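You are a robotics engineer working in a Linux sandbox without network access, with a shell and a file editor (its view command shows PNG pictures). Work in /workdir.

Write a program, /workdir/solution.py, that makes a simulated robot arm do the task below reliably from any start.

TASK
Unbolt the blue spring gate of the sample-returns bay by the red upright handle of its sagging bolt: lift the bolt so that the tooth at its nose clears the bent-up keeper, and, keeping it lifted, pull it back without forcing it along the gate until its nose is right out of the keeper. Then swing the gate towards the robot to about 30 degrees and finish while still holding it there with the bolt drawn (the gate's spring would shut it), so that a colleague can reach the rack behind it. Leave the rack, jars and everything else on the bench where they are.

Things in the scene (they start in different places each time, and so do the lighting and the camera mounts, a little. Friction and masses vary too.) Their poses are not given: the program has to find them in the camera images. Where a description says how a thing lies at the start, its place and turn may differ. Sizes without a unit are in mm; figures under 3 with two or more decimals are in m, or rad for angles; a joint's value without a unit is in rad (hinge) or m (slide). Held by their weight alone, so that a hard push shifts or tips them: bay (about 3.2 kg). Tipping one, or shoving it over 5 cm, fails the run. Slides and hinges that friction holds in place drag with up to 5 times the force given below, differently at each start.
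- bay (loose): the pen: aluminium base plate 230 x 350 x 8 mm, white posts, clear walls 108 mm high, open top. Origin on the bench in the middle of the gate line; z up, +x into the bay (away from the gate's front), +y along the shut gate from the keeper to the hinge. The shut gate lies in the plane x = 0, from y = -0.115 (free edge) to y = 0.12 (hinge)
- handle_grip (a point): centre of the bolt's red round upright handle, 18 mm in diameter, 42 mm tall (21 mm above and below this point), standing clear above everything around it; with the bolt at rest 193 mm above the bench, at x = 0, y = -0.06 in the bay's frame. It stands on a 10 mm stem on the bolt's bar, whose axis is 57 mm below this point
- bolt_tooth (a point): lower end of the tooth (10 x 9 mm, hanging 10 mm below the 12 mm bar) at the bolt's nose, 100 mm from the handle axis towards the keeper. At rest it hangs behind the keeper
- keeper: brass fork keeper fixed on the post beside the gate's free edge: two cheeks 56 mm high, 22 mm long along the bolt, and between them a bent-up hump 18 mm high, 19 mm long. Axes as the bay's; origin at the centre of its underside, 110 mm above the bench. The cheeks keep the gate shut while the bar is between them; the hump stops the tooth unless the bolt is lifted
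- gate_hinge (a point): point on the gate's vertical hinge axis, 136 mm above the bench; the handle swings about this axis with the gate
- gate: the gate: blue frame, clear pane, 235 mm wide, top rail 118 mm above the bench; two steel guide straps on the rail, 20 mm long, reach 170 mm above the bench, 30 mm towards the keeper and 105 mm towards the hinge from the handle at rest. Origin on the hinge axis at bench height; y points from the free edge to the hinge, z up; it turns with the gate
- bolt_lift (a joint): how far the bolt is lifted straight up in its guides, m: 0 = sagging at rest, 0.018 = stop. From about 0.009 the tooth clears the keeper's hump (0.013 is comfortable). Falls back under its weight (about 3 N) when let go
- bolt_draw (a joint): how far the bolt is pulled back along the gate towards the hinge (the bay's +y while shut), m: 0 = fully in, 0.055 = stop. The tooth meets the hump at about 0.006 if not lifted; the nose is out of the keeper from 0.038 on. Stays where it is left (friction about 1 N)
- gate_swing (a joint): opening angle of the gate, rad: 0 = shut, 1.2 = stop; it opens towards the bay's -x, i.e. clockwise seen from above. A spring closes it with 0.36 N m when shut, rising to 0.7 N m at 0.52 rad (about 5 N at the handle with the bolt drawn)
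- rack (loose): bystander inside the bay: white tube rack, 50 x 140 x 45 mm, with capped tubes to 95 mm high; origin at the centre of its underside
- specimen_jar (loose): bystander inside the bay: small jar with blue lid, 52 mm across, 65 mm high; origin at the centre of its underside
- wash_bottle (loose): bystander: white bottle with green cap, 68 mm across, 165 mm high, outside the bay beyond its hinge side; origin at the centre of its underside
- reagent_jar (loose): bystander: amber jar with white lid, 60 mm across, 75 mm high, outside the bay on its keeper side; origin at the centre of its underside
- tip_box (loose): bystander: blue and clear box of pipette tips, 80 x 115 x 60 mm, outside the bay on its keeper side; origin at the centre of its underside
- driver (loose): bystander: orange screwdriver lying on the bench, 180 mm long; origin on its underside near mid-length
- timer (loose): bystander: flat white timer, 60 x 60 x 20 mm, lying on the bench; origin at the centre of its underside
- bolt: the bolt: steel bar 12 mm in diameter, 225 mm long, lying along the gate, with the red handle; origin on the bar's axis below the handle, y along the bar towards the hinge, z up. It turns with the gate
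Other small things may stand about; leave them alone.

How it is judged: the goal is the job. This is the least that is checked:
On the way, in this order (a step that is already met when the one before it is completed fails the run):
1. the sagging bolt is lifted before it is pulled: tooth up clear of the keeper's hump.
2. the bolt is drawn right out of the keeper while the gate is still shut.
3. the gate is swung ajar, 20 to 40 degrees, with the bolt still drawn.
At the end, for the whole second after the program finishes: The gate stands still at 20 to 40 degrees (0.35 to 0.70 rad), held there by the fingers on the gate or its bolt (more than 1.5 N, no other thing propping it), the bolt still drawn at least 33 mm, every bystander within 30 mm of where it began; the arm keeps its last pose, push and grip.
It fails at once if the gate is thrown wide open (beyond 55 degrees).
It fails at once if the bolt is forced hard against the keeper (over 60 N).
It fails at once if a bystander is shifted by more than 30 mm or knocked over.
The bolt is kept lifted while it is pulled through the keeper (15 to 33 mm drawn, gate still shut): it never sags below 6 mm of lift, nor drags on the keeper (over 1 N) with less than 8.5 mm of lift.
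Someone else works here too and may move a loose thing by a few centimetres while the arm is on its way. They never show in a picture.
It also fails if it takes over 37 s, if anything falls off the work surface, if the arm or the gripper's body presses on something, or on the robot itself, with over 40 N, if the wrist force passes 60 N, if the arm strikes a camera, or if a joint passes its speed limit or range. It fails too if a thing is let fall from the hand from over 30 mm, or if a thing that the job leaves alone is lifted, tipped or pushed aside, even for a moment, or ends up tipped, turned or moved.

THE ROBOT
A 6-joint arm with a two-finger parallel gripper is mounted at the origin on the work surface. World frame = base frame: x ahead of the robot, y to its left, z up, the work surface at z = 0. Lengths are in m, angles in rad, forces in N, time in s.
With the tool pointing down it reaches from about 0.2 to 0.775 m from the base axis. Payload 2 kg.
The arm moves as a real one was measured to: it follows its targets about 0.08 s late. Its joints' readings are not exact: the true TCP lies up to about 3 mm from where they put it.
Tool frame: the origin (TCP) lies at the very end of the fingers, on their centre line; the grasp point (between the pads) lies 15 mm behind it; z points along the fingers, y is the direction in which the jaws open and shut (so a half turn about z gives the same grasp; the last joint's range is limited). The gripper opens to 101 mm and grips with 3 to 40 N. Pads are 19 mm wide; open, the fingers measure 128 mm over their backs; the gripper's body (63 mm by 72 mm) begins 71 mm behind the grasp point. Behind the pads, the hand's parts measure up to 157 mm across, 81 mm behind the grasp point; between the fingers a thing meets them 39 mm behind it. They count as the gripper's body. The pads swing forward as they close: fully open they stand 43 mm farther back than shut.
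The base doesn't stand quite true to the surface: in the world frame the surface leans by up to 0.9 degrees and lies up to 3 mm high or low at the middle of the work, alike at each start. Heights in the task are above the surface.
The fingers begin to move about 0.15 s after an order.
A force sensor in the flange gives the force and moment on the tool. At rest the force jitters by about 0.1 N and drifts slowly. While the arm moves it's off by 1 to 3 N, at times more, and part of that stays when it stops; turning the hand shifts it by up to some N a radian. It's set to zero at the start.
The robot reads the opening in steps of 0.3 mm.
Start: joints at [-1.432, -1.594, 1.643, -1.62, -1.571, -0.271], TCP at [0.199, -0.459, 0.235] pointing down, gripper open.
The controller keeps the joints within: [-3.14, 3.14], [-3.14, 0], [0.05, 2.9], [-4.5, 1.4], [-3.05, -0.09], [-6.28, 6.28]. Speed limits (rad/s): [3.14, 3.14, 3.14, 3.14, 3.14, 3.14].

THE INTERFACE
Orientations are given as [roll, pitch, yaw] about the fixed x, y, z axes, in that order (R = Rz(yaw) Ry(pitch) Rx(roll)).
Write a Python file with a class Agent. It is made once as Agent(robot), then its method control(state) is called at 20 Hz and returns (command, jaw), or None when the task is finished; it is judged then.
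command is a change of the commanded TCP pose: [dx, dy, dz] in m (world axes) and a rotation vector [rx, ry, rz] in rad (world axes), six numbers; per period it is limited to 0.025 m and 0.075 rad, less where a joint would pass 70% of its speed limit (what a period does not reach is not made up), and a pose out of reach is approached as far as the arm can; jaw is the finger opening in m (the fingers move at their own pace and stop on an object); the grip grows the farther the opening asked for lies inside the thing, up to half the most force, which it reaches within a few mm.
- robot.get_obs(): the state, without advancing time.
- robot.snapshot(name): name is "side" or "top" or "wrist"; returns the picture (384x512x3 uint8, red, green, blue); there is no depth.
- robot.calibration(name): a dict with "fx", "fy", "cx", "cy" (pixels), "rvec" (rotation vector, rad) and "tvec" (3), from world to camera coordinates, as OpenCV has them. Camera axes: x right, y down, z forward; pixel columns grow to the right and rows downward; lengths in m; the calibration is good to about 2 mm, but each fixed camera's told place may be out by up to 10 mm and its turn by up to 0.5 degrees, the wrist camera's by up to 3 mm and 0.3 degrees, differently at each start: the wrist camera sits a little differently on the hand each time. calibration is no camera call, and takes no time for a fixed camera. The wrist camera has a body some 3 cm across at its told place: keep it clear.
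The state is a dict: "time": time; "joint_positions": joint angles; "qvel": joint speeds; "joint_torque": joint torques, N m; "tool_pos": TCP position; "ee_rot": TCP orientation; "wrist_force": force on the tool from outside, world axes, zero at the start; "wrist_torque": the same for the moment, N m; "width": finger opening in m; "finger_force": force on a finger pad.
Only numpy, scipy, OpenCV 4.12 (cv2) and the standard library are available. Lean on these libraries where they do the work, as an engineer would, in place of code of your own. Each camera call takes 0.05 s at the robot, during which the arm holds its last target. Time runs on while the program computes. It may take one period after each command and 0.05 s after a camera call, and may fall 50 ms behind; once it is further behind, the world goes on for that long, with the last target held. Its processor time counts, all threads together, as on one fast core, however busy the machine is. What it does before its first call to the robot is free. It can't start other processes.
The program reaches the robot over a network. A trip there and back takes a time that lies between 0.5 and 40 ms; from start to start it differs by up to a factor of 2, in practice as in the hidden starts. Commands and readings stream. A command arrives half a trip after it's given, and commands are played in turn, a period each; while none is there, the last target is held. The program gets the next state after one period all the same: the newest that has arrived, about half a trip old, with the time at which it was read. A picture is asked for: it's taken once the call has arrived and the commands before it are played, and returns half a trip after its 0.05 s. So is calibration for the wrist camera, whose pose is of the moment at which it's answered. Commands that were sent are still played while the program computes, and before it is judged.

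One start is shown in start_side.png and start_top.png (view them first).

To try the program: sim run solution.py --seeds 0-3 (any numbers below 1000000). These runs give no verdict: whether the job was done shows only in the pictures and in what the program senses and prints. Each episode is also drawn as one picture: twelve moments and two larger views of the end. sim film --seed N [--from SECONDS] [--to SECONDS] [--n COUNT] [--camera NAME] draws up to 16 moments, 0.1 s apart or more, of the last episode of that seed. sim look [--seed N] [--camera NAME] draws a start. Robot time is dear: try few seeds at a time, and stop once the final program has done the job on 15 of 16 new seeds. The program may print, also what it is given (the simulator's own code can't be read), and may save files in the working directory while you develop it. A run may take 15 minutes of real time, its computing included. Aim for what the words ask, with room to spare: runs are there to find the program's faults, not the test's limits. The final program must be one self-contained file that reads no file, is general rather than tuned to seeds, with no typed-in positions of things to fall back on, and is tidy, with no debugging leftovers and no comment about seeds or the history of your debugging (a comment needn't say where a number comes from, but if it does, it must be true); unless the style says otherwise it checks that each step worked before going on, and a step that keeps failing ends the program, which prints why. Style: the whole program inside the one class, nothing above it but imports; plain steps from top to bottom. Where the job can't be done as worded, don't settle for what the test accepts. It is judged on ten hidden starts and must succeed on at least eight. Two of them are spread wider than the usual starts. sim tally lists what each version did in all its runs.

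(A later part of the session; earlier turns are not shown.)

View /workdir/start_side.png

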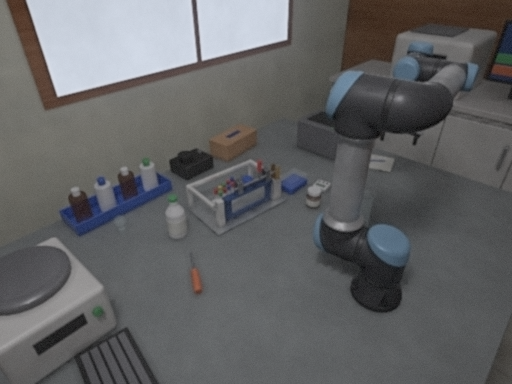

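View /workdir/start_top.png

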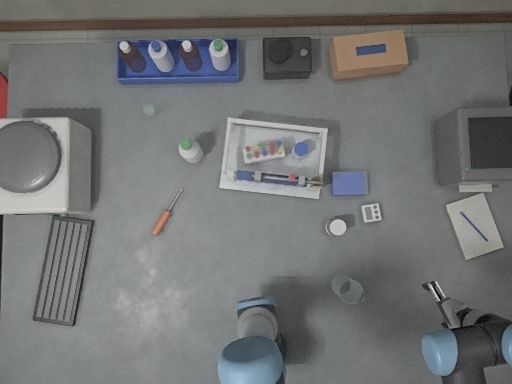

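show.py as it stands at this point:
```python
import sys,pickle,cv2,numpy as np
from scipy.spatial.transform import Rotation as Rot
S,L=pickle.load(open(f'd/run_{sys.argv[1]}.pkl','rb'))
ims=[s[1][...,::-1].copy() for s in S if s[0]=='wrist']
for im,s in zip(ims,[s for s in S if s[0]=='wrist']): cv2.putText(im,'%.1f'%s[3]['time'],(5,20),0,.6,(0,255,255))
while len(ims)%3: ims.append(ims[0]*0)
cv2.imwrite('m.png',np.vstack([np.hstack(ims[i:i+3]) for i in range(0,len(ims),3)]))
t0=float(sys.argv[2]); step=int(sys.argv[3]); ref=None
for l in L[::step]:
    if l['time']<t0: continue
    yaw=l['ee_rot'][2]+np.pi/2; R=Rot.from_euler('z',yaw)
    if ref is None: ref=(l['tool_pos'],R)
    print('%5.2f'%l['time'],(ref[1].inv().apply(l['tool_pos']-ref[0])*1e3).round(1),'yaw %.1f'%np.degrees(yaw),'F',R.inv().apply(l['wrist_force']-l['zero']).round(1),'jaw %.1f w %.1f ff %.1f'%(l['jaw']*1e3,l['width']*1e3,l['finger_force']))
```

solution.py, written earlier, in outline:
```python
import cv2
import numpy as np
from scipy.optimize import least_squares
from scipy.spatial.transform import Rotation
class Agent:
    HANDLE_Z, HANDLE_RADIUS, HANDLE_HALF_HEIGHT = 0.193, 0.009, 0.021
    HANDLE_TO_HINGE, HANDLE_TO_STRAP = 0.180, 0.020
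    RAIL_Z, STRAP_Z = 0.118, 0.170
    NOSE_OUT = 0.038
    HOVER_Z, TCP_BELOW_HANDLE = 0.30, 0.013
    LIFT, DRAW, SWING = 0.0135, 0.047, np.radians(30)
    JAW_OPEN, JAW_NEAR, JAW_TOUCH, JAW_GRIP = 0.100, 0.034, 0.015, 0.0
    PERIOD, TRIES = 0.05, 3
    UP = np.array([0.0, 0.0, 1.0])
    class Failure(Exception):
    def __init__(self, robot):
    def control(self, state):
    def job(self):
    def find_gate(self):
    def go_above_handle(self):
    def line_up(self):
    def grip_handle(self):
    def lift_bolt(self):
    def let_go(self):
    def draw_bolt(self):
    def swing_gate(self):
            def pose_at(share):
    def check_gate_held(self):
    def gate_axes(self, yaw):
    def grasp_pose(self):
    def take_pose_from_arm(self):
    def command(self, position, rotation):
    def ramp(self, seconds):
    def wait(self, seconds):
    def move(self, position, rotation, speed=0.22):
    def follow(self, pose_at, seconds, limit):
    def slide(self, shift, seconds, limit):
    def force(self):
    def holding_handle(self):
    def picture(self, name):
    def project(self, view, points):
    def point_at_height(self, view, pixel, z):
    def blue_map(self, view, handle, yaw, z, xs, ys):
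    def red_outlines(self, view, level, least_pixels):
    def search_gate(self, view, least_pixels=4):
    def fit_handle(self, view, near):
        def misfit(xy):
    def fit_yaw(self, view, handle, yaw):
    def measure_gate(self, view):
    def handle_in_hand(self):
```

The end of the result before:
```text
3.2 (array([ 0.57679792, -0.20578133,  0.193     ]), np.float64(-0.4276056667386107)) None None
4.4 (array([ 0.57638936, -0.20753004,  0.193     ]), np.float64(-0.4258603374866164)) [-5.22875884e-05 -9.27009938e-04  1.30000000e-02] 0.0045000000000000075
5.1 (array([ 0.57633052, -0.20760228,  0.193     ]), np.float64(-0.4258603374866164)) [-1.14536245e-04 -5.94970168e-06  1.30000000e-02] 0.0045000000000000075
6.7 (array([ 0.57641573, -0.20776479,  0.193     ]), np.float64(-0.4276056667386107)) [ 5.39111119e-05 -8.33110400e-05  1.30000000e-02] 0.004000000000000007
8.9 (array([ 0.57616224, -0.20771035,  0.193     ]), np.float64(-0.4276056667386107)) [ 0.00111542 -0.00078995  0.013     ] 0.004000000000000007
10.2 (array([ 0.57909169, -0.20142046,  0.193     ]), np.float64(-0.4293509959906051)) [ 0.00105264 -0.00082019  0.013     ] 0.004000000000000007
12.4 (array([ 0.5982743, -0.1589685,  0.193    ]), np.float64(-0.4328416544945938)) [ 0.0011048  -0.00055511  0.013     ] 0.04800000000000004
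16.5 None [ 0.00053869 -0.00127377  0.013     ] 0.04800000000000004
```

```bash
cd /workdir; cat >> tail.py <<'E'
    def lift_bolt(s):
        s.picture('top'); s.picture('side'); return (yield from super().lift_bolt())
    def swing_gate(s):
        s.picture('top'); s.picture('side'); return (yield from super().swing_gate())
    def check_gate_held(s):
        s.picture('top'); s.picture('side'); super().check_gate_held()
E
cat solution.py tail.py > dev.py; sim run dev.py --seeds 24-26
```

```text
seed 24: ran (20.13 s)
  peaks (forces smoothed over 0.04 s; joint_speed as a share of its limit): {'wrist_N': 6.47, 'joint_speed': 0.24}
  printed:
    top [0.5445 0.018  0.193 ] 27
    3.77 gate (array([0.5495, 0.0074, 0.193 ]), 25.2)
    5.24 gate (array([0.5503, 0.0056, 0.193 ]), 25.1)
    in hand [4.1 0.5] seat [-1.9  0. ]
    follow True min [ 2.1 -1.5 -4.3] max [3.2 0.6 2.3] end [ 2.9 -1.5 -3.5]
    in hand [4.2 0.4] seat [-1.9  0. ]
    follow True min [ 2.1 -3.3 -4.1] max [ 3.6 -1.1 -2.5] end [ 3.3 -2.2 -3.1]
    draw 0.049000000000000044
    follow True min [ 3.4 -2.6 -4.8] max [ 6.8  2.2 -3.1] end [ 6.7  1.8 -3.7]
    draw 0.049000000000000044
    Done: the gate is held at 30 degrees, the bolt drawn 49 mm.
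    log 5209
seed 25: ran (19.99 s, 0.11 s of it while the program computed)
  peaks (forces smoothed over 0.04 s; joint_speed as a share of its limit): {'wrist_N': 6.56, 'joint_speed': 0.26}
  printed:
    top [ 0.587  -0.0816  0.193 ] 9
    3.67 gate (array([ 0.5941, -0.0789,  0.193 ]), 4.5)
    5.15 gate (array([ 0.5942, -0.0787,  0.193 ]), 4.5)
    in hand [3.8 0.8] seat [-1.9  0. ]
    follow True min [ 1.9 -1.4 -4.6] max [ 2.6 -0.1  1.9] end [ 2.2 -0.6 -4. ]
    in hand [4.  0.7] seat [-1.9  0. ]
    follow True min [ 1.9 -5.  -4.4] max [ 3.7 -0.8 -2.7] end [ 2.3 -3.3 -3.4]
    draw 0.050500000000000045
    follow True min [ 2.3 -4.2 -4.5] max [ 6.4  2.2 -2.7] end [ 5.4  1.4 -3. ]
    draw 0.050500000000000045
    Done: the gate is held at 30 degrees, the bolt drawn 51 mm.
    log 4980
seed 26: ran (19.32 s)
  peaks (forces smoothed over 0.04 s; joint_speed as a share of its limit): {'wrist_N': 7.46, 'joint_speed': 0.23}
  printed:
    top [ 0.538  -0.1308  0.193 ] 21
    3.22 gate (array([ 0.5458, -0.1284,  0.193 ]), 19.2)
    4.67 gate (array([ 0.5459, -0.129 ,  0.193 ]), 19.4)
    in hand [-0.1 -0.1] seat [-0.5 -0. ]
    follow True min [ 1.6 -1.7 -4.2] max [ 2.4 -0.1  0.7] end [ 1.8 -1.1 -3.9]
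    in hand [-0.1 -0.2] seat [-0.5 -0. ]
    follow True min [ 1.5 -2.8 -4.3] max [ 2.5 -1.1 -2.2] end [ 2.1 -2.2 -2.8]
    draw 0.04850000000000004
    follow True min [ 2.2 -2.6 -4. ] max [ 7.4  1.  -2.4] end [ 6.8  0.6 -4. ]
    draw 0.04800000000000004
    Done: the gate is held at 31 degrees, the bolt drawn 48 mm.
    log 5049
seed 24 drawn, picture: /workdir/pics/film_5_24.png
seed 25 drawn, picture: /workdir/pics/film_5_25.png
seed 26 drawn, picture: /workdir/pics/film_5_26.png
3 run
```

```bash
cd /workdir; python3 show.py 5209 6.4 1 | head -95; cat > cmp.py <<'E'
import sys,pickle,cv2,numpy as np
out=[]
for k in sys.argv[1:]:
    S,L=pickle.load(open(f'd/run_{k}.pkl','rb'))
    T=[s for s in S if s[0]=='top']
    g=[cv2.cvtColor(t[1],cv2.COLOR_RGB2GRAY) for t in T]
    row=[]
    for x in g[1:]:
        row.append(cv2.resize(np.dstack([g[0],x,x])[70:240,170:370],None,fx=2.6,fy=2.6,interpolation=cv2.INTER_CUBIC))
    out.append(np.hstack(row))
cv2.imwrite('z.png',np.vstack(out))
E
python3 cmp.py 5209 4980 5049
```

View /workdir/m.png

View /workdir/z.png

```text
 6.42 [0. 0. 0.] yaw 25.1 F [-0.5  0.3 -0.1] jaw 34.0 w 34.1 ff 0.0
 6.47 [ 0. -0.  0.] yaw 25.1 F [-0.7  0.4  0.2] jaw 34.0 w 34.1 ff 0.0
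 6.52 [0. 0. 0.] yaw 25.1 F [-0.8  0.3 -0.1] jaw 34.0 w 34.1 ff 0.0
 6.57 [-0.  0. -0.] yaw 25.1 F [-0.7  0.2 -0.1] jaw 34.0 w 34.1 ff 0.0
 6.62 [-0.  0. -0.] yaw 25.1 F [0. 0. 0.] jaw 34.0 w 34.1 ff 0.0
 6.79 [-0.  0. -0.] yaw 25.1 F [-0.2  0.2 -0.2] jaw 33.4 w 34.1 ff 0.0
 6.84 [-0. -0. -0.] yaw 25.1 F [ 0.2  0.2 -0.2] jaw 32.8 w 34.1 ff 0.0
 6.89 [ 0. -0.  0.] yaw 25.1 F [-0.1  0.2 -0.4] jaw 32.3 w 34.1 ff 0.0
 6.94 [ 0. -0.  0.] yaw 25.1 F [ 0.   0.2 -0.1] jaw 31.7 w 34.1 ff 0.0
 6.99 [ 0. -0.  0.] yaw 25.1 F [-0.1  0.1 -0.3] jaw 31.1 w 33.5 ff 0.0
 7.04 [0. 0. 0.] yaw 25.1 F [ 0.   0.3 -0.4] jaw 30.5 w 32.9 ff 0.0
 7.09 [ 0. -0.  0.] yaw 25.1 F [ 0.3  0.1 -0.1] jaw 30.0 w 32.4 ff 0.0
 7.14 [ 0. -0.  0.] yaw 25.1 F [-0.2  0.3 -0.3] jaw 29.4 w 31.8 ff 0.0
 7.19 [0. 0. 0.] yaw 25.1 F [ 0.   0.3 -0.1] jaw 28.8 w 31.2 ff 0.0
 7.24 [ 0. -0.  0.] yaw 25.1 F [ 0.1  0.2 -0.2] jaw 28.2 w 30.7 ff 0.0
 7.29 [ 0. -0.  0.] yaw 25.1 F [-0.2  0.1 -0.2] jaw 27.7 w 30.1 ff 0.0
 7.34 [ 0. -0.  0.] yaw 25.1 F [-0.   0.2 -0.2] jaw 27.1 w 29.5 ff 0.0
 7.39 [ 0. -0.  0.] yaw 25.1 F [-0.1  0.  -0. ] jaw 26.5 w 29.0 ff 0.0
 7.44 [0. 0. 0.] yaw 25.1 F [-0.   0.3 -0.1] jaw 25.9 w 28.4 ff 0.0
 7.49 [-0. -0. -0.] yaw 25.1 F [-0.1  0.3 -0.4] jaw 25.4 w 27.8 ff 0.0
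 7.54 [0. 0. 0.] yaw 25.1 F [-0.1 -0.1 -0. ] jaw 24.8 w 27.3 ff 0.0
 7.59 [0. 0. 0.] yaw 25.1 F [ 0.1  0.4 -0.1] jaw 24.2 w 26.7 ff 0.0
 7.64 [ 0. -0.  0.] yaw 25.1 F [-0.   0.1 -0.2] jaw 23.6 w 26.1 ff 0.0
 7.69 [ 0. -0.  0.] yaw 25.1 F [ 0.2  0.1 -0.2] jaw 23.1 w 25.6 ff 0.0
 7.74 [0. 0. 0.] yaw 25.1 F [-0.1  0.3 -0.5] jaw 22.5 w 25.0 ff 0.0
 7.79 [ 0. -0.  0.] yaw 25.1 F [ 0.1  0.3 -0.1] jaw 21.9 w 24.4 ff 0.0
 7.84 [0. 0. 0.] yaw 25.1 F [ 0.1  0.2 -0.2] jaw 21.3 w 23.9 ff 0.0
 7.89 [0. 0. 0.] yaw 25.1 F [-0.1  0.1 -0. ] jaw 20.8 w 23.3 ff 0.0
 7.94 [ 0. -0.  0.] yaw 25.1 F [0.  0.4 0. ] jaw 20.2 w 22.7 ff 0.0
 7.99 [ 0. -0.  0.] yaw 25.1 F [ 0.1  0.2 -0.4] jaw 19.6 w 22.2 ff 0.0
 8.04 [-0. -0.  0.] yaw 25.1 F [-0.1  0.   0.1] jaw 19.0 w 21.6 ff 0.0
 8.09 [0. 0. 0.] yaw 25.1 F [-0.1 -0.  -0.4] jaw 18.5 w 21.0 ff 0.0
 8.14 [-0. -0. -0.] yaw 25.1 F [-1.4  0.5  1.1] jaw 17.9 w 20.4 ff 0.7
 8.19 [-0.1 -0.   0. ] yaw 25.1 F [-2.7  0.4  2.8] jaw 17.3 w 19.9 ff 1.3
 8.24 [-0.2 -0.   0.1] yaw 25.1 F [-3.6  0.6  3.4] jaw 16.7 w 19.3 ff 1.7
 8.29 [-0.5 -0.   0.1] yaw 25.1 F [-3.6  1.   3.7] jaw 16.2 w 18.7 ff 1.8
 8.34 [-0.8 -0.   0.1] yaw 25.1 F [-3.5  0.7  3.5] jaw 15.6 w 18.2 ff 1.8
 8.39 [-1.  -0.1  0.1] yaw 25.1 F [-2.1  1.1  4.4] jaw 15.0 w 17.6 ff 5.2
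 8.44 [-1.2 -0.1  0.2] yaw 25.1 F [-0.6  0.6  4. ] jaw 0.0 w 17.6 ff 10.6
 8.49 [-1.4 -0.1  0.2] yaw 25.1 F [0.8 1.  3.5] jaw 0.0 w 17.3 ff 16.0
 8.54 [-1.5 -0.1  0.3] yaw 25.1 F [1.7 0.6 2.3] jaw 0.0 w 17.3 ff 17.1
 8.59 [-1.5 -0.   0.3] yaw 25.1 F [2.  0.4 2.1] jaw 0.0 w 17.3 ff 17.1
 8.64 [-1.5 -0.1  0.3] yaw 25.1 F [2.2 0.2 2.3] jaw 0.0 w 17.3 ff 17.1
 8.69 [-1.5 -0.1  0.3] yaw 25.1 F [2.3 0.4 2.3] jaw 0.0 w 17.3 ff 17.1
 8.74 [-1.5 -0.1  0.3] yaw 25.1 F [2.  0.4 2.2] jaw 0.0 w 17.3 ff 17.1
 8.79 [-1.5 -0.1  0.3] yaw 25.1 F [2.  0.1 2.4] jaw 0.0 w 17.3 ff 17.1
 8.84 [-1.5 -0.1  0.3] yaw 25.1 F [2.3 0.3 2.3] jaw 0.0 w 17.3 ff 17.1
 8.89 [-1.5 -0.1  0.3] yaw 25.1 F [2.2 0.4 2.5] jaw 0.0 w 17.3 ff 17.1
 8.94 [-1.5 -0.1  0.3] yaw 25.1 F [2.4 0.3 2.4] jaw 0.0 w 17.3 ff 17.1
 8.99 [-1.5 -0.1  0.3] yaw 25.1 F [2.2 0.2 2.4] jaw 0.0 w 17.3 ff 17.1
 9.04 [-1.5 -0.   0.3] yaw 25.1 F [1.7 0.5 2.6] jaw 0.0 w 17.3 ff 17.1
 9.09 [-1.4  0.   0.3] yaw 25.1 F [1.2 1.  3.1] jaw 0.0 w 17.3 ff 17.1
 9.14 [-1.3  0.   0.3] yaw 25.1 F [0.3 1.  3.3] jaw 0.0 w 17.3 ff 17.2
 9.19 [-1.3  0.   0.3] yaw 25.1 F [-0.1  1.1  4. ] jaw 0.0 w 17.3 ff 17.2
 9.24 [-1.2 -0.   0.3] yaw 25.1 F [-1.   1.3  4.1] jaw 0.0 w 17.3 ff 17.3
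 9.29 [-1.1 -0.   0.3] yaw 25.1 F [-1.5  1.4  4.2] jaw 0.0 w 17.3 ff 17.3
 9.34 [-1.  -0.   0.3] yaw 25.1 F [-1.9  1.5  4.4] jaw 0.0 w 17.3 ff 17.3
 9.39 [-1.1 -0.   0.3] yaw 25.1 F [-1.5  1.5  4.3] jaw 0.0 w 17.3 ff 17.3
 9.44 [-1.2 -0.1  0.3] yaw 25.1 F [-0.2  0.9  3.6] jaw 0.0 w 17.3 ff 17.2
 9.49 [-1.4 -0.1  0.3] yaw 25.1 F [0.9 0.8 3.1] jaw 0.0 w 17.3 ff 17.1
 9.54 [-1.5 -0.1  0.3] yaw 25.1 F [2.2 0.1 2.5] jaw 0.0 w 17.3 ff 17.1
 9.59 [-1.6 -0.   0.3] yaw 25.1 F [2.4 0.2 2.1] jaw 0.0 w 17.3 ff 17.1
 9.64 [-1.6 -0.   0.3] yaw 25.1 F [2.7 0.2 2.1] jaw 0.0 w 17.3 ff 17.1
 9.69 [-1.6 -0.   0.3] yaw 25.1 F [2.7 0.3 2.1] jaw 0.0 w 17.3 ff 17.1
10.04 [-1.6 -0.   0.3] yaw 25.1 F [2.6 0.6 2.3] jaw 0.0 w 17.3 ff 17.1
10.09 [-1.6 -0.1  0.3] yaw 25.1 F [2.8 0.2 1.9] jaw 0.0 w 17.3 ff 17.1
10.14 [-1.6 -0.   0.3] yaw 25.1 F [ 3.  -0.   0.8] jaw 0.0 w 17.0 ff 17.2
10.19 [-1.7 -0.   0.4] yaw 25.1 F [ 2.5 -0.3 -1.4] jaw 0.0 w 17.0 ff 17.5
10.24 [-1.8  0.   0.5] yaw 25.1 F [ 2.6 -0.6 -3.7] jaw 0.0 w 17.0 ff 17.7
10.29 [-1.8  0.   0.7] yaw 25.1 F [ 2.7 -0.6 -3.7] jaw 0.0 w 17.0 ff 17.7
10.34 [-1.8  0.   1.1] yaw 25.1 F [ 2.6 -0.7 -3.8] jaw 0.0 w 17.0 ff 17.7
10.39 [-1.8  0.   1.7] yaw 25.1 F [ 2.5 -0.6 -3.9] jaw 0.0 w 17.0 ff 17.7
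10.44 [-1.8  0.   2.3] yaw 25.1 F [ 2.3 -1.1 -4. ] jaw 0.0 w 17.0 ff 17.7
10.49 [-1.8  0.   3. ] yaw 25.1 F [ 2.5 -1.1 -3.6] jaw 0.0 w 17.0 ff 17.7
10.54 [-1.8 -0.   3.8] yaw 25.1 F [ 2.1 -1.5 -4.3] jaw 0.0 w 17.0 ff 17.7
10.59 [-1.8 -0.   4.7] yaw 25.1 F [ 2.1 -1.4 -3.8] jaw 0.0 w 17.0 ff 17.7
10.64 [-1.8 -0.   5.5] yaw 25.1 F [ 2.7 -1.  -3.8] jaw 0.0 w 17.0 ff 17.7
10.69 [-1.8 -0.   6.4] yaw 25.1 F [ 2.7 -1.3 -4.1] jaw 0.0 w 17.0 ff 17.7
10.74 [-1.8 -0.   7.3] yaw 25.1 F [ 2.8 -1.  -4. ] jaw 0.0 w 17.0 ff 17.7
10.79 [-1.8 -0.   8.1] yaw 25.1 F [ 2.6 -1.3 -4.1] jaw 0.0 w 17.0 ff 17.7
10.84 [-1.8 -0.   9. ] yaw 25.1 F [ 3.  -0.9 -4. ] jaw 0.0 w 17.0 ff 17.7
10.89 [-1.8 -0.   9.8] yaw 25.1 F [ 3.2 -1.3 -3.8] jaw 0.0 w 17.0 ff 17.7
10.94 [-1.8 -0.  10.5] yaw 25.1 F [ 3.2 -1.3 -4.2] jaw 0.0 w 17.0 ff 17.7
10.99 [-1.8 -0.  11.2] yaw 25.1 F [ 2.9 -0.5 -3.8] jaw 0.0 w 17.0 ff 17.7
11.04 [-1.8 -0.  11.8] yaw 25.1 F [ 2.5 -0.5 -4.1] jaw 0.0 w 17.0 ff 17.7
11.09 [-1.8 -0.  12.3] yaw 25.1 F [ 3.  -0.6 -4. ] jaw 0.0 w 17.0 ff 17.7
11.14 [-1.8 -0.  12.7] yaw 25.1 F [ 2.9 -1.1 -3.3] jaw 0.0 w 17.0 ff 17.7
11.19 [-1.8 -0.  13. ] yaw 25.1 F [ 2.7 -1.2 -3.5] jaw 0.0 w 17.0 ff 17.7
11.24 [-1.8 -0.  13.2] yaw 25.1 F [ 2.6 -0.9 -3.9] jaw 0.0 w 17.0 ff 17.7
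11.29 [-1.8 -0.1 13.3] yaw 25.1 F [ 2.9 -1.3 -3.9] jaw 0.0 w 17.0 ff 17.7
11.34 [-1.8 -0.1 13.3] yaw 25.1 F [ 2.7 -1.3 -4. ] jaw 0.0 w 17.0 ff 17.7
11.39 [-1.8 -0.1 13.3] yaw 25.1 F [ 2.6 -1.3 -3.8] jaw 0.0 w 17.0 ff 17.7
11.44 [-1.8 -0.1 13.3] yaw 25.1 F [ 2.9 -1.5 -3.5] jaw 0.0 w 17.0 ff 17.7
11.49 [-1.8 -0.1 13.3] yaw 25.1 F [ 2.5 -1.1 -3.5] jaw 0.0 w 17.0 ff 17.7
11.67 [-1.8 -0.1 13.3] yaw 25.1 F [ 2.7 -1.4 -3.6] jaw 0.0 w 17.0 ff 17.7
Traceback (most recent call last):
  File "/workdir/show.py", line 13, in <module>
    print('%5.2f'%l['time'],(ref[1].inv().apply(l['tool_pos']-ref[0])*1e3).round(1),'yaw %.1f'%np.degrees(yaw),'F',R.inv().apply(l['wrist_force']-l['zero']).round(1),'jaw %.1f w %.1f ff %.1f'%(l['jaw']*1e3,l['width']*1e3,l['finger_force']))
    ~~~~~^^^^^^^^^^^^^^^^^^^^^^^^^^^^^^^^^^^^^^^^^^^^^^^^^^^^^^^^^^^^^^^^^^^^^^^^^^^^^^^^^^^^^^^^^^^^^^^^^^^^^^^^^^^^^^^^^^^^^^^^^^^^^^^^^^^^^^^^^^^^^^^^^^^^^^^^^^^^^^^^^^^^^^^^^^^^^^^^^^^^^^^^^^^^^^^^^^^^^^^^^^^^^^^^^^^^^^^^^^^^^^^^^^^^^^^
BrokenPipeError: [Errno 32] Broken pipe
```

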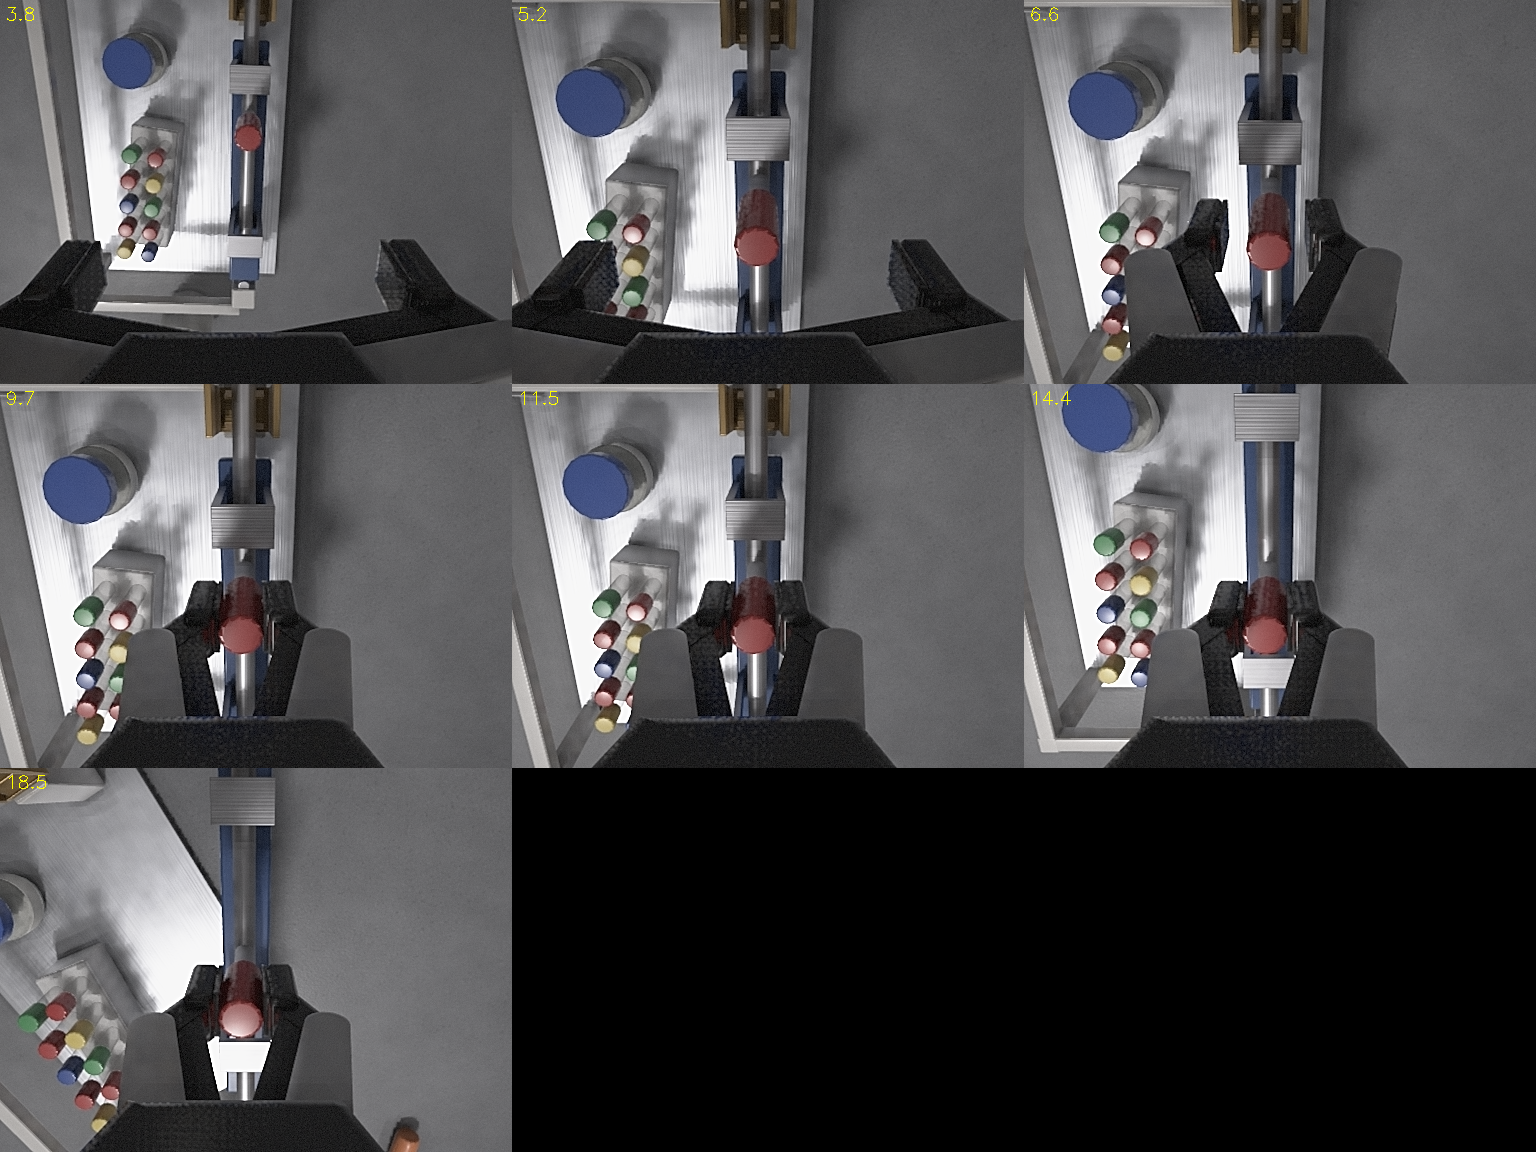

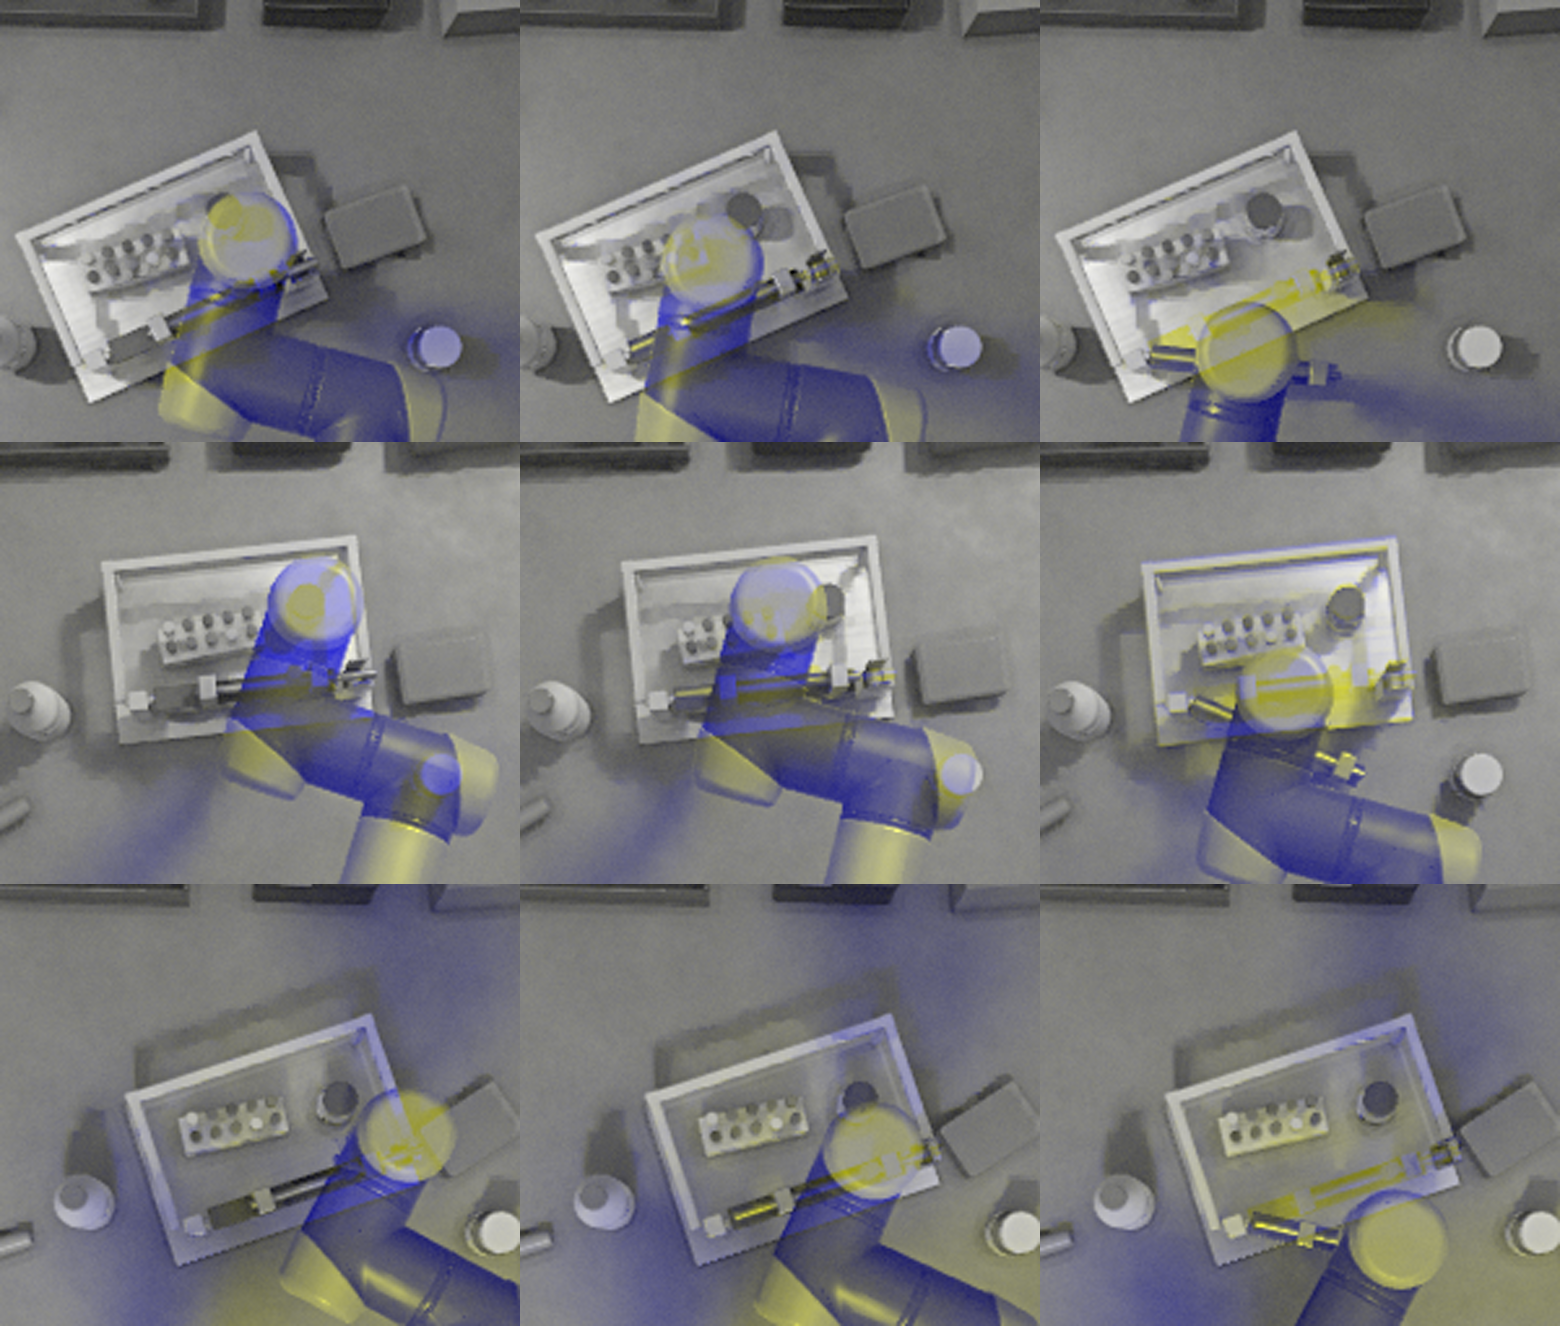

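```bash
cd /workdir; cat > creep.py <<'E'
import sys,pickle,cv2,numpy as np
from solution import Agent
from scipy.optimize import least_squares
class R:
    def snapshot(s,n): return s.im
    def calibration(s,n): return s.c
r=R(); a=Agent(r)
def rim(g,v,h,yaw):
    ac,al=a.gate_axes(yaw); o=h+.06*al; o[2]=.116
    def edge(p0,d,along,ts):
        s=np.arange(-.022,.022,.0005); out=[]
        for t in ts:
            P=p0+s[:,None,None]*d+(t+np.linspace(-.025,.025,15))[None,:,None]*along
            out.append(cv2.remap(g,a.project(v,P).astype(np.float32),None,cv2.INTER_CUBIC).mean(1))
        return out
    return edge(o+.185*ac,ac,al,(-.1,0,.1))+edge(o+.15*al,al,ac,(.12,))
def shift(p,q):
    p,q=np.gradient(p),np.gradient(q); x=np.arange(len(p)); ss=np.arange(-30,30,.1)
    return ss[np.argmax([np.dot(p,np.interp(x+s,x,q,0,0)) for s in ss])]*.5
for k in sys.argv[1:]:
    S,L=pickle.load(open(f'd/run_{k}.pkl','rb'))
    W=[s for s in S if s[0]=='wrist']; T=[s for s in S if s[0]=='top']
    W=[w for w in W if w[3]['width']>.09]
    r.im,r.c=W[-1][1:3]; h,yaw=a.measure_gate(a.picture('wrist'))
    r.im,r.c=T[0][1:3]; v=a.picture('top')
    E=[rim(cv2.cvtColor(t[1],cv2.COLOR_RGB2GRAY).astype(np.float32),v,h,yaw) for t in T]
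    print(k,'back rim dx (keeper end, mid, hinge end), side rim dy:',*[np.round([shift(p,q) for p,q in zip(E[0],e)],1) for e in E[1:]])
E
python3 creep.py 5209 4980 5049; sim film --seed 10 --from 9 --to 17 --n 4 --camera top
```

```text
5209 back rim dx (keeper end, mid, hinge end), side rim dy: [0. 0. 0. 0.] [0. 0. 0. 0.] [0. 0. 0. 0.]
4980 back rim dx (keeper end, mid, hinge end), side rim dy: [0. 0. 0. 0.] [0. 0. 0. 0.] [-5.  -4.  -3.5  0.5]
5049 back rim dx (keeper end, mid, hinge end), side rim dy: [-0.  0.  0. -0.] [ 0.  0.  0. -0.] [ 0.  0.  0. -0.]
picture: /workdir/pics/part_0_10.png
```

```bash
cd /workdir; python3 show.py 4980 11 2
```

View /workdir/m.png

View /workdir/pics/part_0_10.png

```text
11.03 [0. 0. 0.] yaw 4.5 F [ 2.  -1.  -3.9] jaw 0.0 w 17.0 ff 17.7
11.12 [ 0.  -0.   0.5] yaw 4.5 F [ 2.2 -0.7 -3.9] jaw 0.0 w 17.0 ff 17.7
11.22 [ 0.  -0.   0.6] yaw 4.5 F [ 2.3 -0.9 -3.7] jaw 0.0 w 17.0 ff 17.7
11.32 [-0.  -0.   0.6] yaw 4.5 F [ 2.2 -0.6 -4. ] jaw 0.0 w 17.0 ff 17.7
11.54 [-0.  -0.   0.6] yaw 4.5 F [ 2.  -0.8 -3.3] jaw 0.0 w 17.0 ff 17.7
11.64 [0.  0.1 0.6] yaw 4.5 F [ 2.3 -1.1 -3.8] jaw 0.0 w 17.0 ff 17.7
11.74 [-0.   0.2  0.6] yaw 4.5 F [ 2.6 -3.7 -3.6] jaw 0.0 w 17.0 ff 17.7
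11.84 [-0.   0.7  0.7] yaw 4.5 F [ 2.5 -3.5 -3.8] jaw 0.0 w 17.0 ff 17.7
11.94 [-0.   1.7  0.7] yaw 4.5 F [ 2.6 -3.9 -4.2] jaw 0.0 w 17.0 ff 17.7
12.04 [-0.   3.1  0.7] yaw 4.5 F [ 1.9 -4.2 -4.1] jaw 0.0 w 17.0 ff 17.7
12.14 [-0.   4.8  0.7] yaw 4.5 F [ 2.2 -4.3 -4. ] jaw 0.0 w 17.0 ff 17.7
12.24 [-0.   6.8  0.7] yaw 4.5 F [ 2.3 -4.  -3.4] jaw 0.0 w 17.0 ff 17.7
12.34 [-0.   9.1  0.7] yaw 4.5 F [ 2.1 -4.7 -4. ] jaw 0.0 w 17.0 ff 17.7
12.44 [-0.  11.5  0.7] yaw 4.5 F [ 2.8 -4.2 -3.3] jaw 0.0 w 17.0 ff 17.7
12.54 [ 0.  14.2  0.7] yaw 4.5 F [ 2.7 -4.4 -3. ] jaw 0.0 w 17.0 ff 17.7
12.64 [ 0.  17.   0.7] yaw 4.5 F [ 2.3 -4.2 -3.6] jaw 0.0 w 17.0 ff 17.7
12.74 [ 0.  19.9  0.7] yaw 4.5 F [ 2.6 -4.3 -2.9] jaw 0.0 w 17.0 ff 17.7
12.84 [ 0.  22.8  0.7] yaw 4.5 F [ 3.  -5.  -2.8] jaw 0.0 w 17.0 ff 17.7
12.94 [ 0.  25.8  0.7] yaw 4.5 F [ 2.2 -4.1 -3.2] jaw 0.0 w 17.0 ff 17.7
13.04 [ 0.  28.7  0.7] yaw 4.5 F [ 2.5 -4.5 -3.3] jaw 0.0 w 17.0 ff 17.7
13.14 [ 0.  31.5  0.7] yaw 4.5 F [ 2.5 -4.3 -3.7] jaw 0.0 w 17.0 ff 17.7
13.24 [ 0.  34.2  0.7] yaw 4.5 F [ 2.9 -4.  -3.3] jaw 0.0 w 17.0 ff 17.7
13.34 [ 0.  36.7  0.7] yaw 4.5 F [ 2.9 -4.3 -3.2] jaw 0.0 w 17.0 ff 17.7
13.44 [ 0.  39.   0.7] yaw 4.5 F [ 2.9 -4.  -3.1] jaw 0.0 w 17.0 ff 17.7
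13.54 [ 0.  41.   0.7] yaw 4.5 F [ 2.7 -3.8 -3.2] jaw 0.0 w 17.0 ff 17.7
13.64 [ 0.  42.8  0.7] yaw 4.5 F [ 2.4 -4.5 -3.1] jaw 0.0 w 17.0 ff 17.7
13.74 [ 0.1 44.2  0.7] yaw 4.5 F [ 2.7 -4.  -3.3] jaw 0.0 w 17.0 ff 17.7
13.84 [ 0.1 45.3  0.7] yaw 4.5 F [ 2.6 -3.9 -3.4] jaw 0.0 w 17.0 ff 17.7
13.94 [ 0.1 46.1  0.7] yaw 4.5 F [ 2.4 -3.8 -3. ] jaw 0.0 w 17.0 ff 17.7
14.04 [ 0.1 46.5  0.7] yaw 4.5 F [ 2.2 -3.6 -3.1] jaw 0.0 w 17.0 ff 17.7
14.14 [ 0.1 46.6  0.7] yaw 4.5 F [ 2.4 -3.6 -3.2] jaw 0.0 w 17.0 ff 17.7
14.24 [ 0.1 46.6  0.7] yaw 4.5 F [ 2.3 -3.3 -3.4] jaw 0.0 w 17.0 ff 17.7
14.63 [ 0.1 46.6  0.7] yaw 4.5 F [ 2.3 -3.6 -3.6] jaw 0.0 w 17.0 ff 17.7
14.73 [ 0.  46.6  0.7] yaw 4.5 F [ 2.8 -3.3 -3.4] jaw 0.0 w 17.0 ff 17.7
14.83 [-0.2 46.5  0.7] yaw 4.3 F [ 3.3 -3.7 -3.6] jaw 0.0 w 17.0 ff 17.7
14.93 [-0.7 46.6  0.7] yaw 4.1 F [ 3.4 -3.5 -3.4] jaw 0.0 w 17.0 ff 17.7
15.03 [-1.5 46.6  0.7] yaw 3.8 F [ 4.  -3.8 -3.6] jaw 0.0 w 17.0 ff 17.7
15.13 [-2.6 46.6  0.7] yaw 3.3 F [ 3.8 -3.8 -3.4] jaw 0.0 w 17.0 ff 17.7
15.23 [-4.  46.6  0.7] yaw 2.7 F [ 4.  -3.8 -3.4] jaw 0.0 w 17.0 ff 17.7
15.33 [-5.5 46.7  0.7] yaw 2.0 F [ 3.8 -3.4 -3.8] jaw 0.0 w 17.0 ff 17.7
15.43 [-7.3 46.8  0.7] yaw 1.3 F [ 4.4 -3.9 -3.5] jaw 0.0 w 17.0 ff 17.7
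15.53 [-9.4 46.9  0.7] yaw 0.4 F [ 4.6 -3.6 -3.5] jaw 0.0 w 17.0 ff 17.7
15.63 [-11.6  47.1   0.7] yaw -0.6 F [ 4.4 -3.2 -3.9] jaw 0.0 w 17.0 ff 17.7
15.73 [-14.   47.4   0.7] yaw -1.6 F [ 5.4 -2.6 -3.4] jaw 0.0 w 17.0 ff 17.8
15.83 [-16.6  47.7   0.7] yaw -2.7 F [ 4.8 -3.  -3.7] jaw 0.0 w 17.0 ff 17.8
15.93 [-19.3  48.1   0.7] yaw -3.9 F [ 5.3 -2.4 -3.7] jaw 0.0 w 17.0 ff 17.8
16.03 [-22.1  48.5   0.7] yaw -5.1 F [ 4.7 -1.8 -3.7] jaw 0.0 w 17.0 ff 17.8
16.13 [-25.   49.1   0.7] yaw -6.4 F [ 5.2 -2.6 -3.7] jaw 0.0 w 17.0 ff 17.8
16.23 [-27.9  49.7   0.8] yaw -7.7 F [ 5.8 -2.  -3.6] jaw 0.0 w 17.0 ff 17.8
16.33 [-30.9  50.4   0.8] yaw -9.1 F [ 5.7 -1.5 -3.6] jaw 0.0 w 17.0 ff 17.8
16.43 [-33.9  51.2   0.8] yaw -10.4 F [ 5.6 -1.  -3.7] jaw 0.0 w 17.0 ff 17.8
16.53 [-36.9  52.2   0.8] yaw -11.7 F [ 5.4 -0.  -3.1] jaw 0.0 w 17.0 ff 17.8
16.63 [-39.9  53.2   0.8] yaw -13.1 F [ 5.4  1.2 -3.5] jaw 0.0 w 17.0 ff 17.8
16.73 [-42.8  54.1   0.8] yaw -14.4 F [ 4.8  0.4 -2.7] jaw 0.0 w 17.0 ff 17.8
16.83 [-45.6  55.1   0.8] yaw -15.7 F [ 5.3  0.9 -3.2] jaw 0.0 w 17.0 ff 17.8
16.93 [-48.2  56.2   0.8] yaw -16.9 F [ 5.5  1.  -4. ] jaw 0.0 w 17.0 ff 17.8
17.03 [-50.8  57.2   0.8] yaw -18.1 F [ 6.4  1.5 -3.9] jaw 0.0 w 17.0 ff 17.8
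17.13 [-53.1  58.3   0.8] yaw -19.2 F [ 5.4  2.  -3.7] jaw 0.0 w 17.0 ff 17.9
17.23 [-55.4  59.2   0.8] yaw -20.3 F [ 5.6  1.7 -3. ] jaw 0.0 w 17.0 ff 17.9
17.33 [-57.5  60.2   0.8] yaw -21.3 F [ 4.5  1.5 -3.5] jaw 0.0 w 17.0 ff 17.8
17.43 [-59.4  61.1   0.8] yaw -22.1 F [ 4.1  1.8 -4.1] jaw 0.0 w 17.0 ff 17.8
17.53 [-61.1  62.    0.8] yaw -22.9 F [ 5.2  1.3 -3.3] jaw 0.0 w 17.0 ff 17.8
17.63 [-62.5  62.7   0.8] yaw -23.6 F [ 4.9  0.9 -3.5] jaw 0.0 w 17.0 ff 17.8
17.73 [-63.7  63.4   0.8] yaw -24.2 F [ 5.3  1.5 -3.3] jaw 0.0 w 17.0 ff 17.8
17.83 [-64.7  63.9   0.8] yaw -24.7 F [ 5.6  1.2 -3.2] jaw 0.0 w 17.0 ff 17.8
17.93 [-65.4  64.3   0.8] yaw -25.1 F [ 4.8  1.3 -3.2] jaw 0.0 w 17.0 ff 17.8
18.03 [-65.9  64.6   0.8] yaw -25.3 F [ 5.3  1.3 -3. ] jaw 0.0 w 17.0 ff 17.8
18.13 [-66.2  64.7   0.8] yaw -25.5 F [ 5.3  1.5 -3. ] jaw 0.0 w 17.0 ff 17.8
18.23 [-66.3  64.8   0.8] yaw -25.5 F [ 5.4  1.4 -3. ] jaw 0.0 w 17.0 ff 17.8
18.33 [-66.3  64.8   0.8] yaw -25.5 F [ 5.4  1.4 -3. ] jaw 0.0 w 17.0 ff 17.8
```

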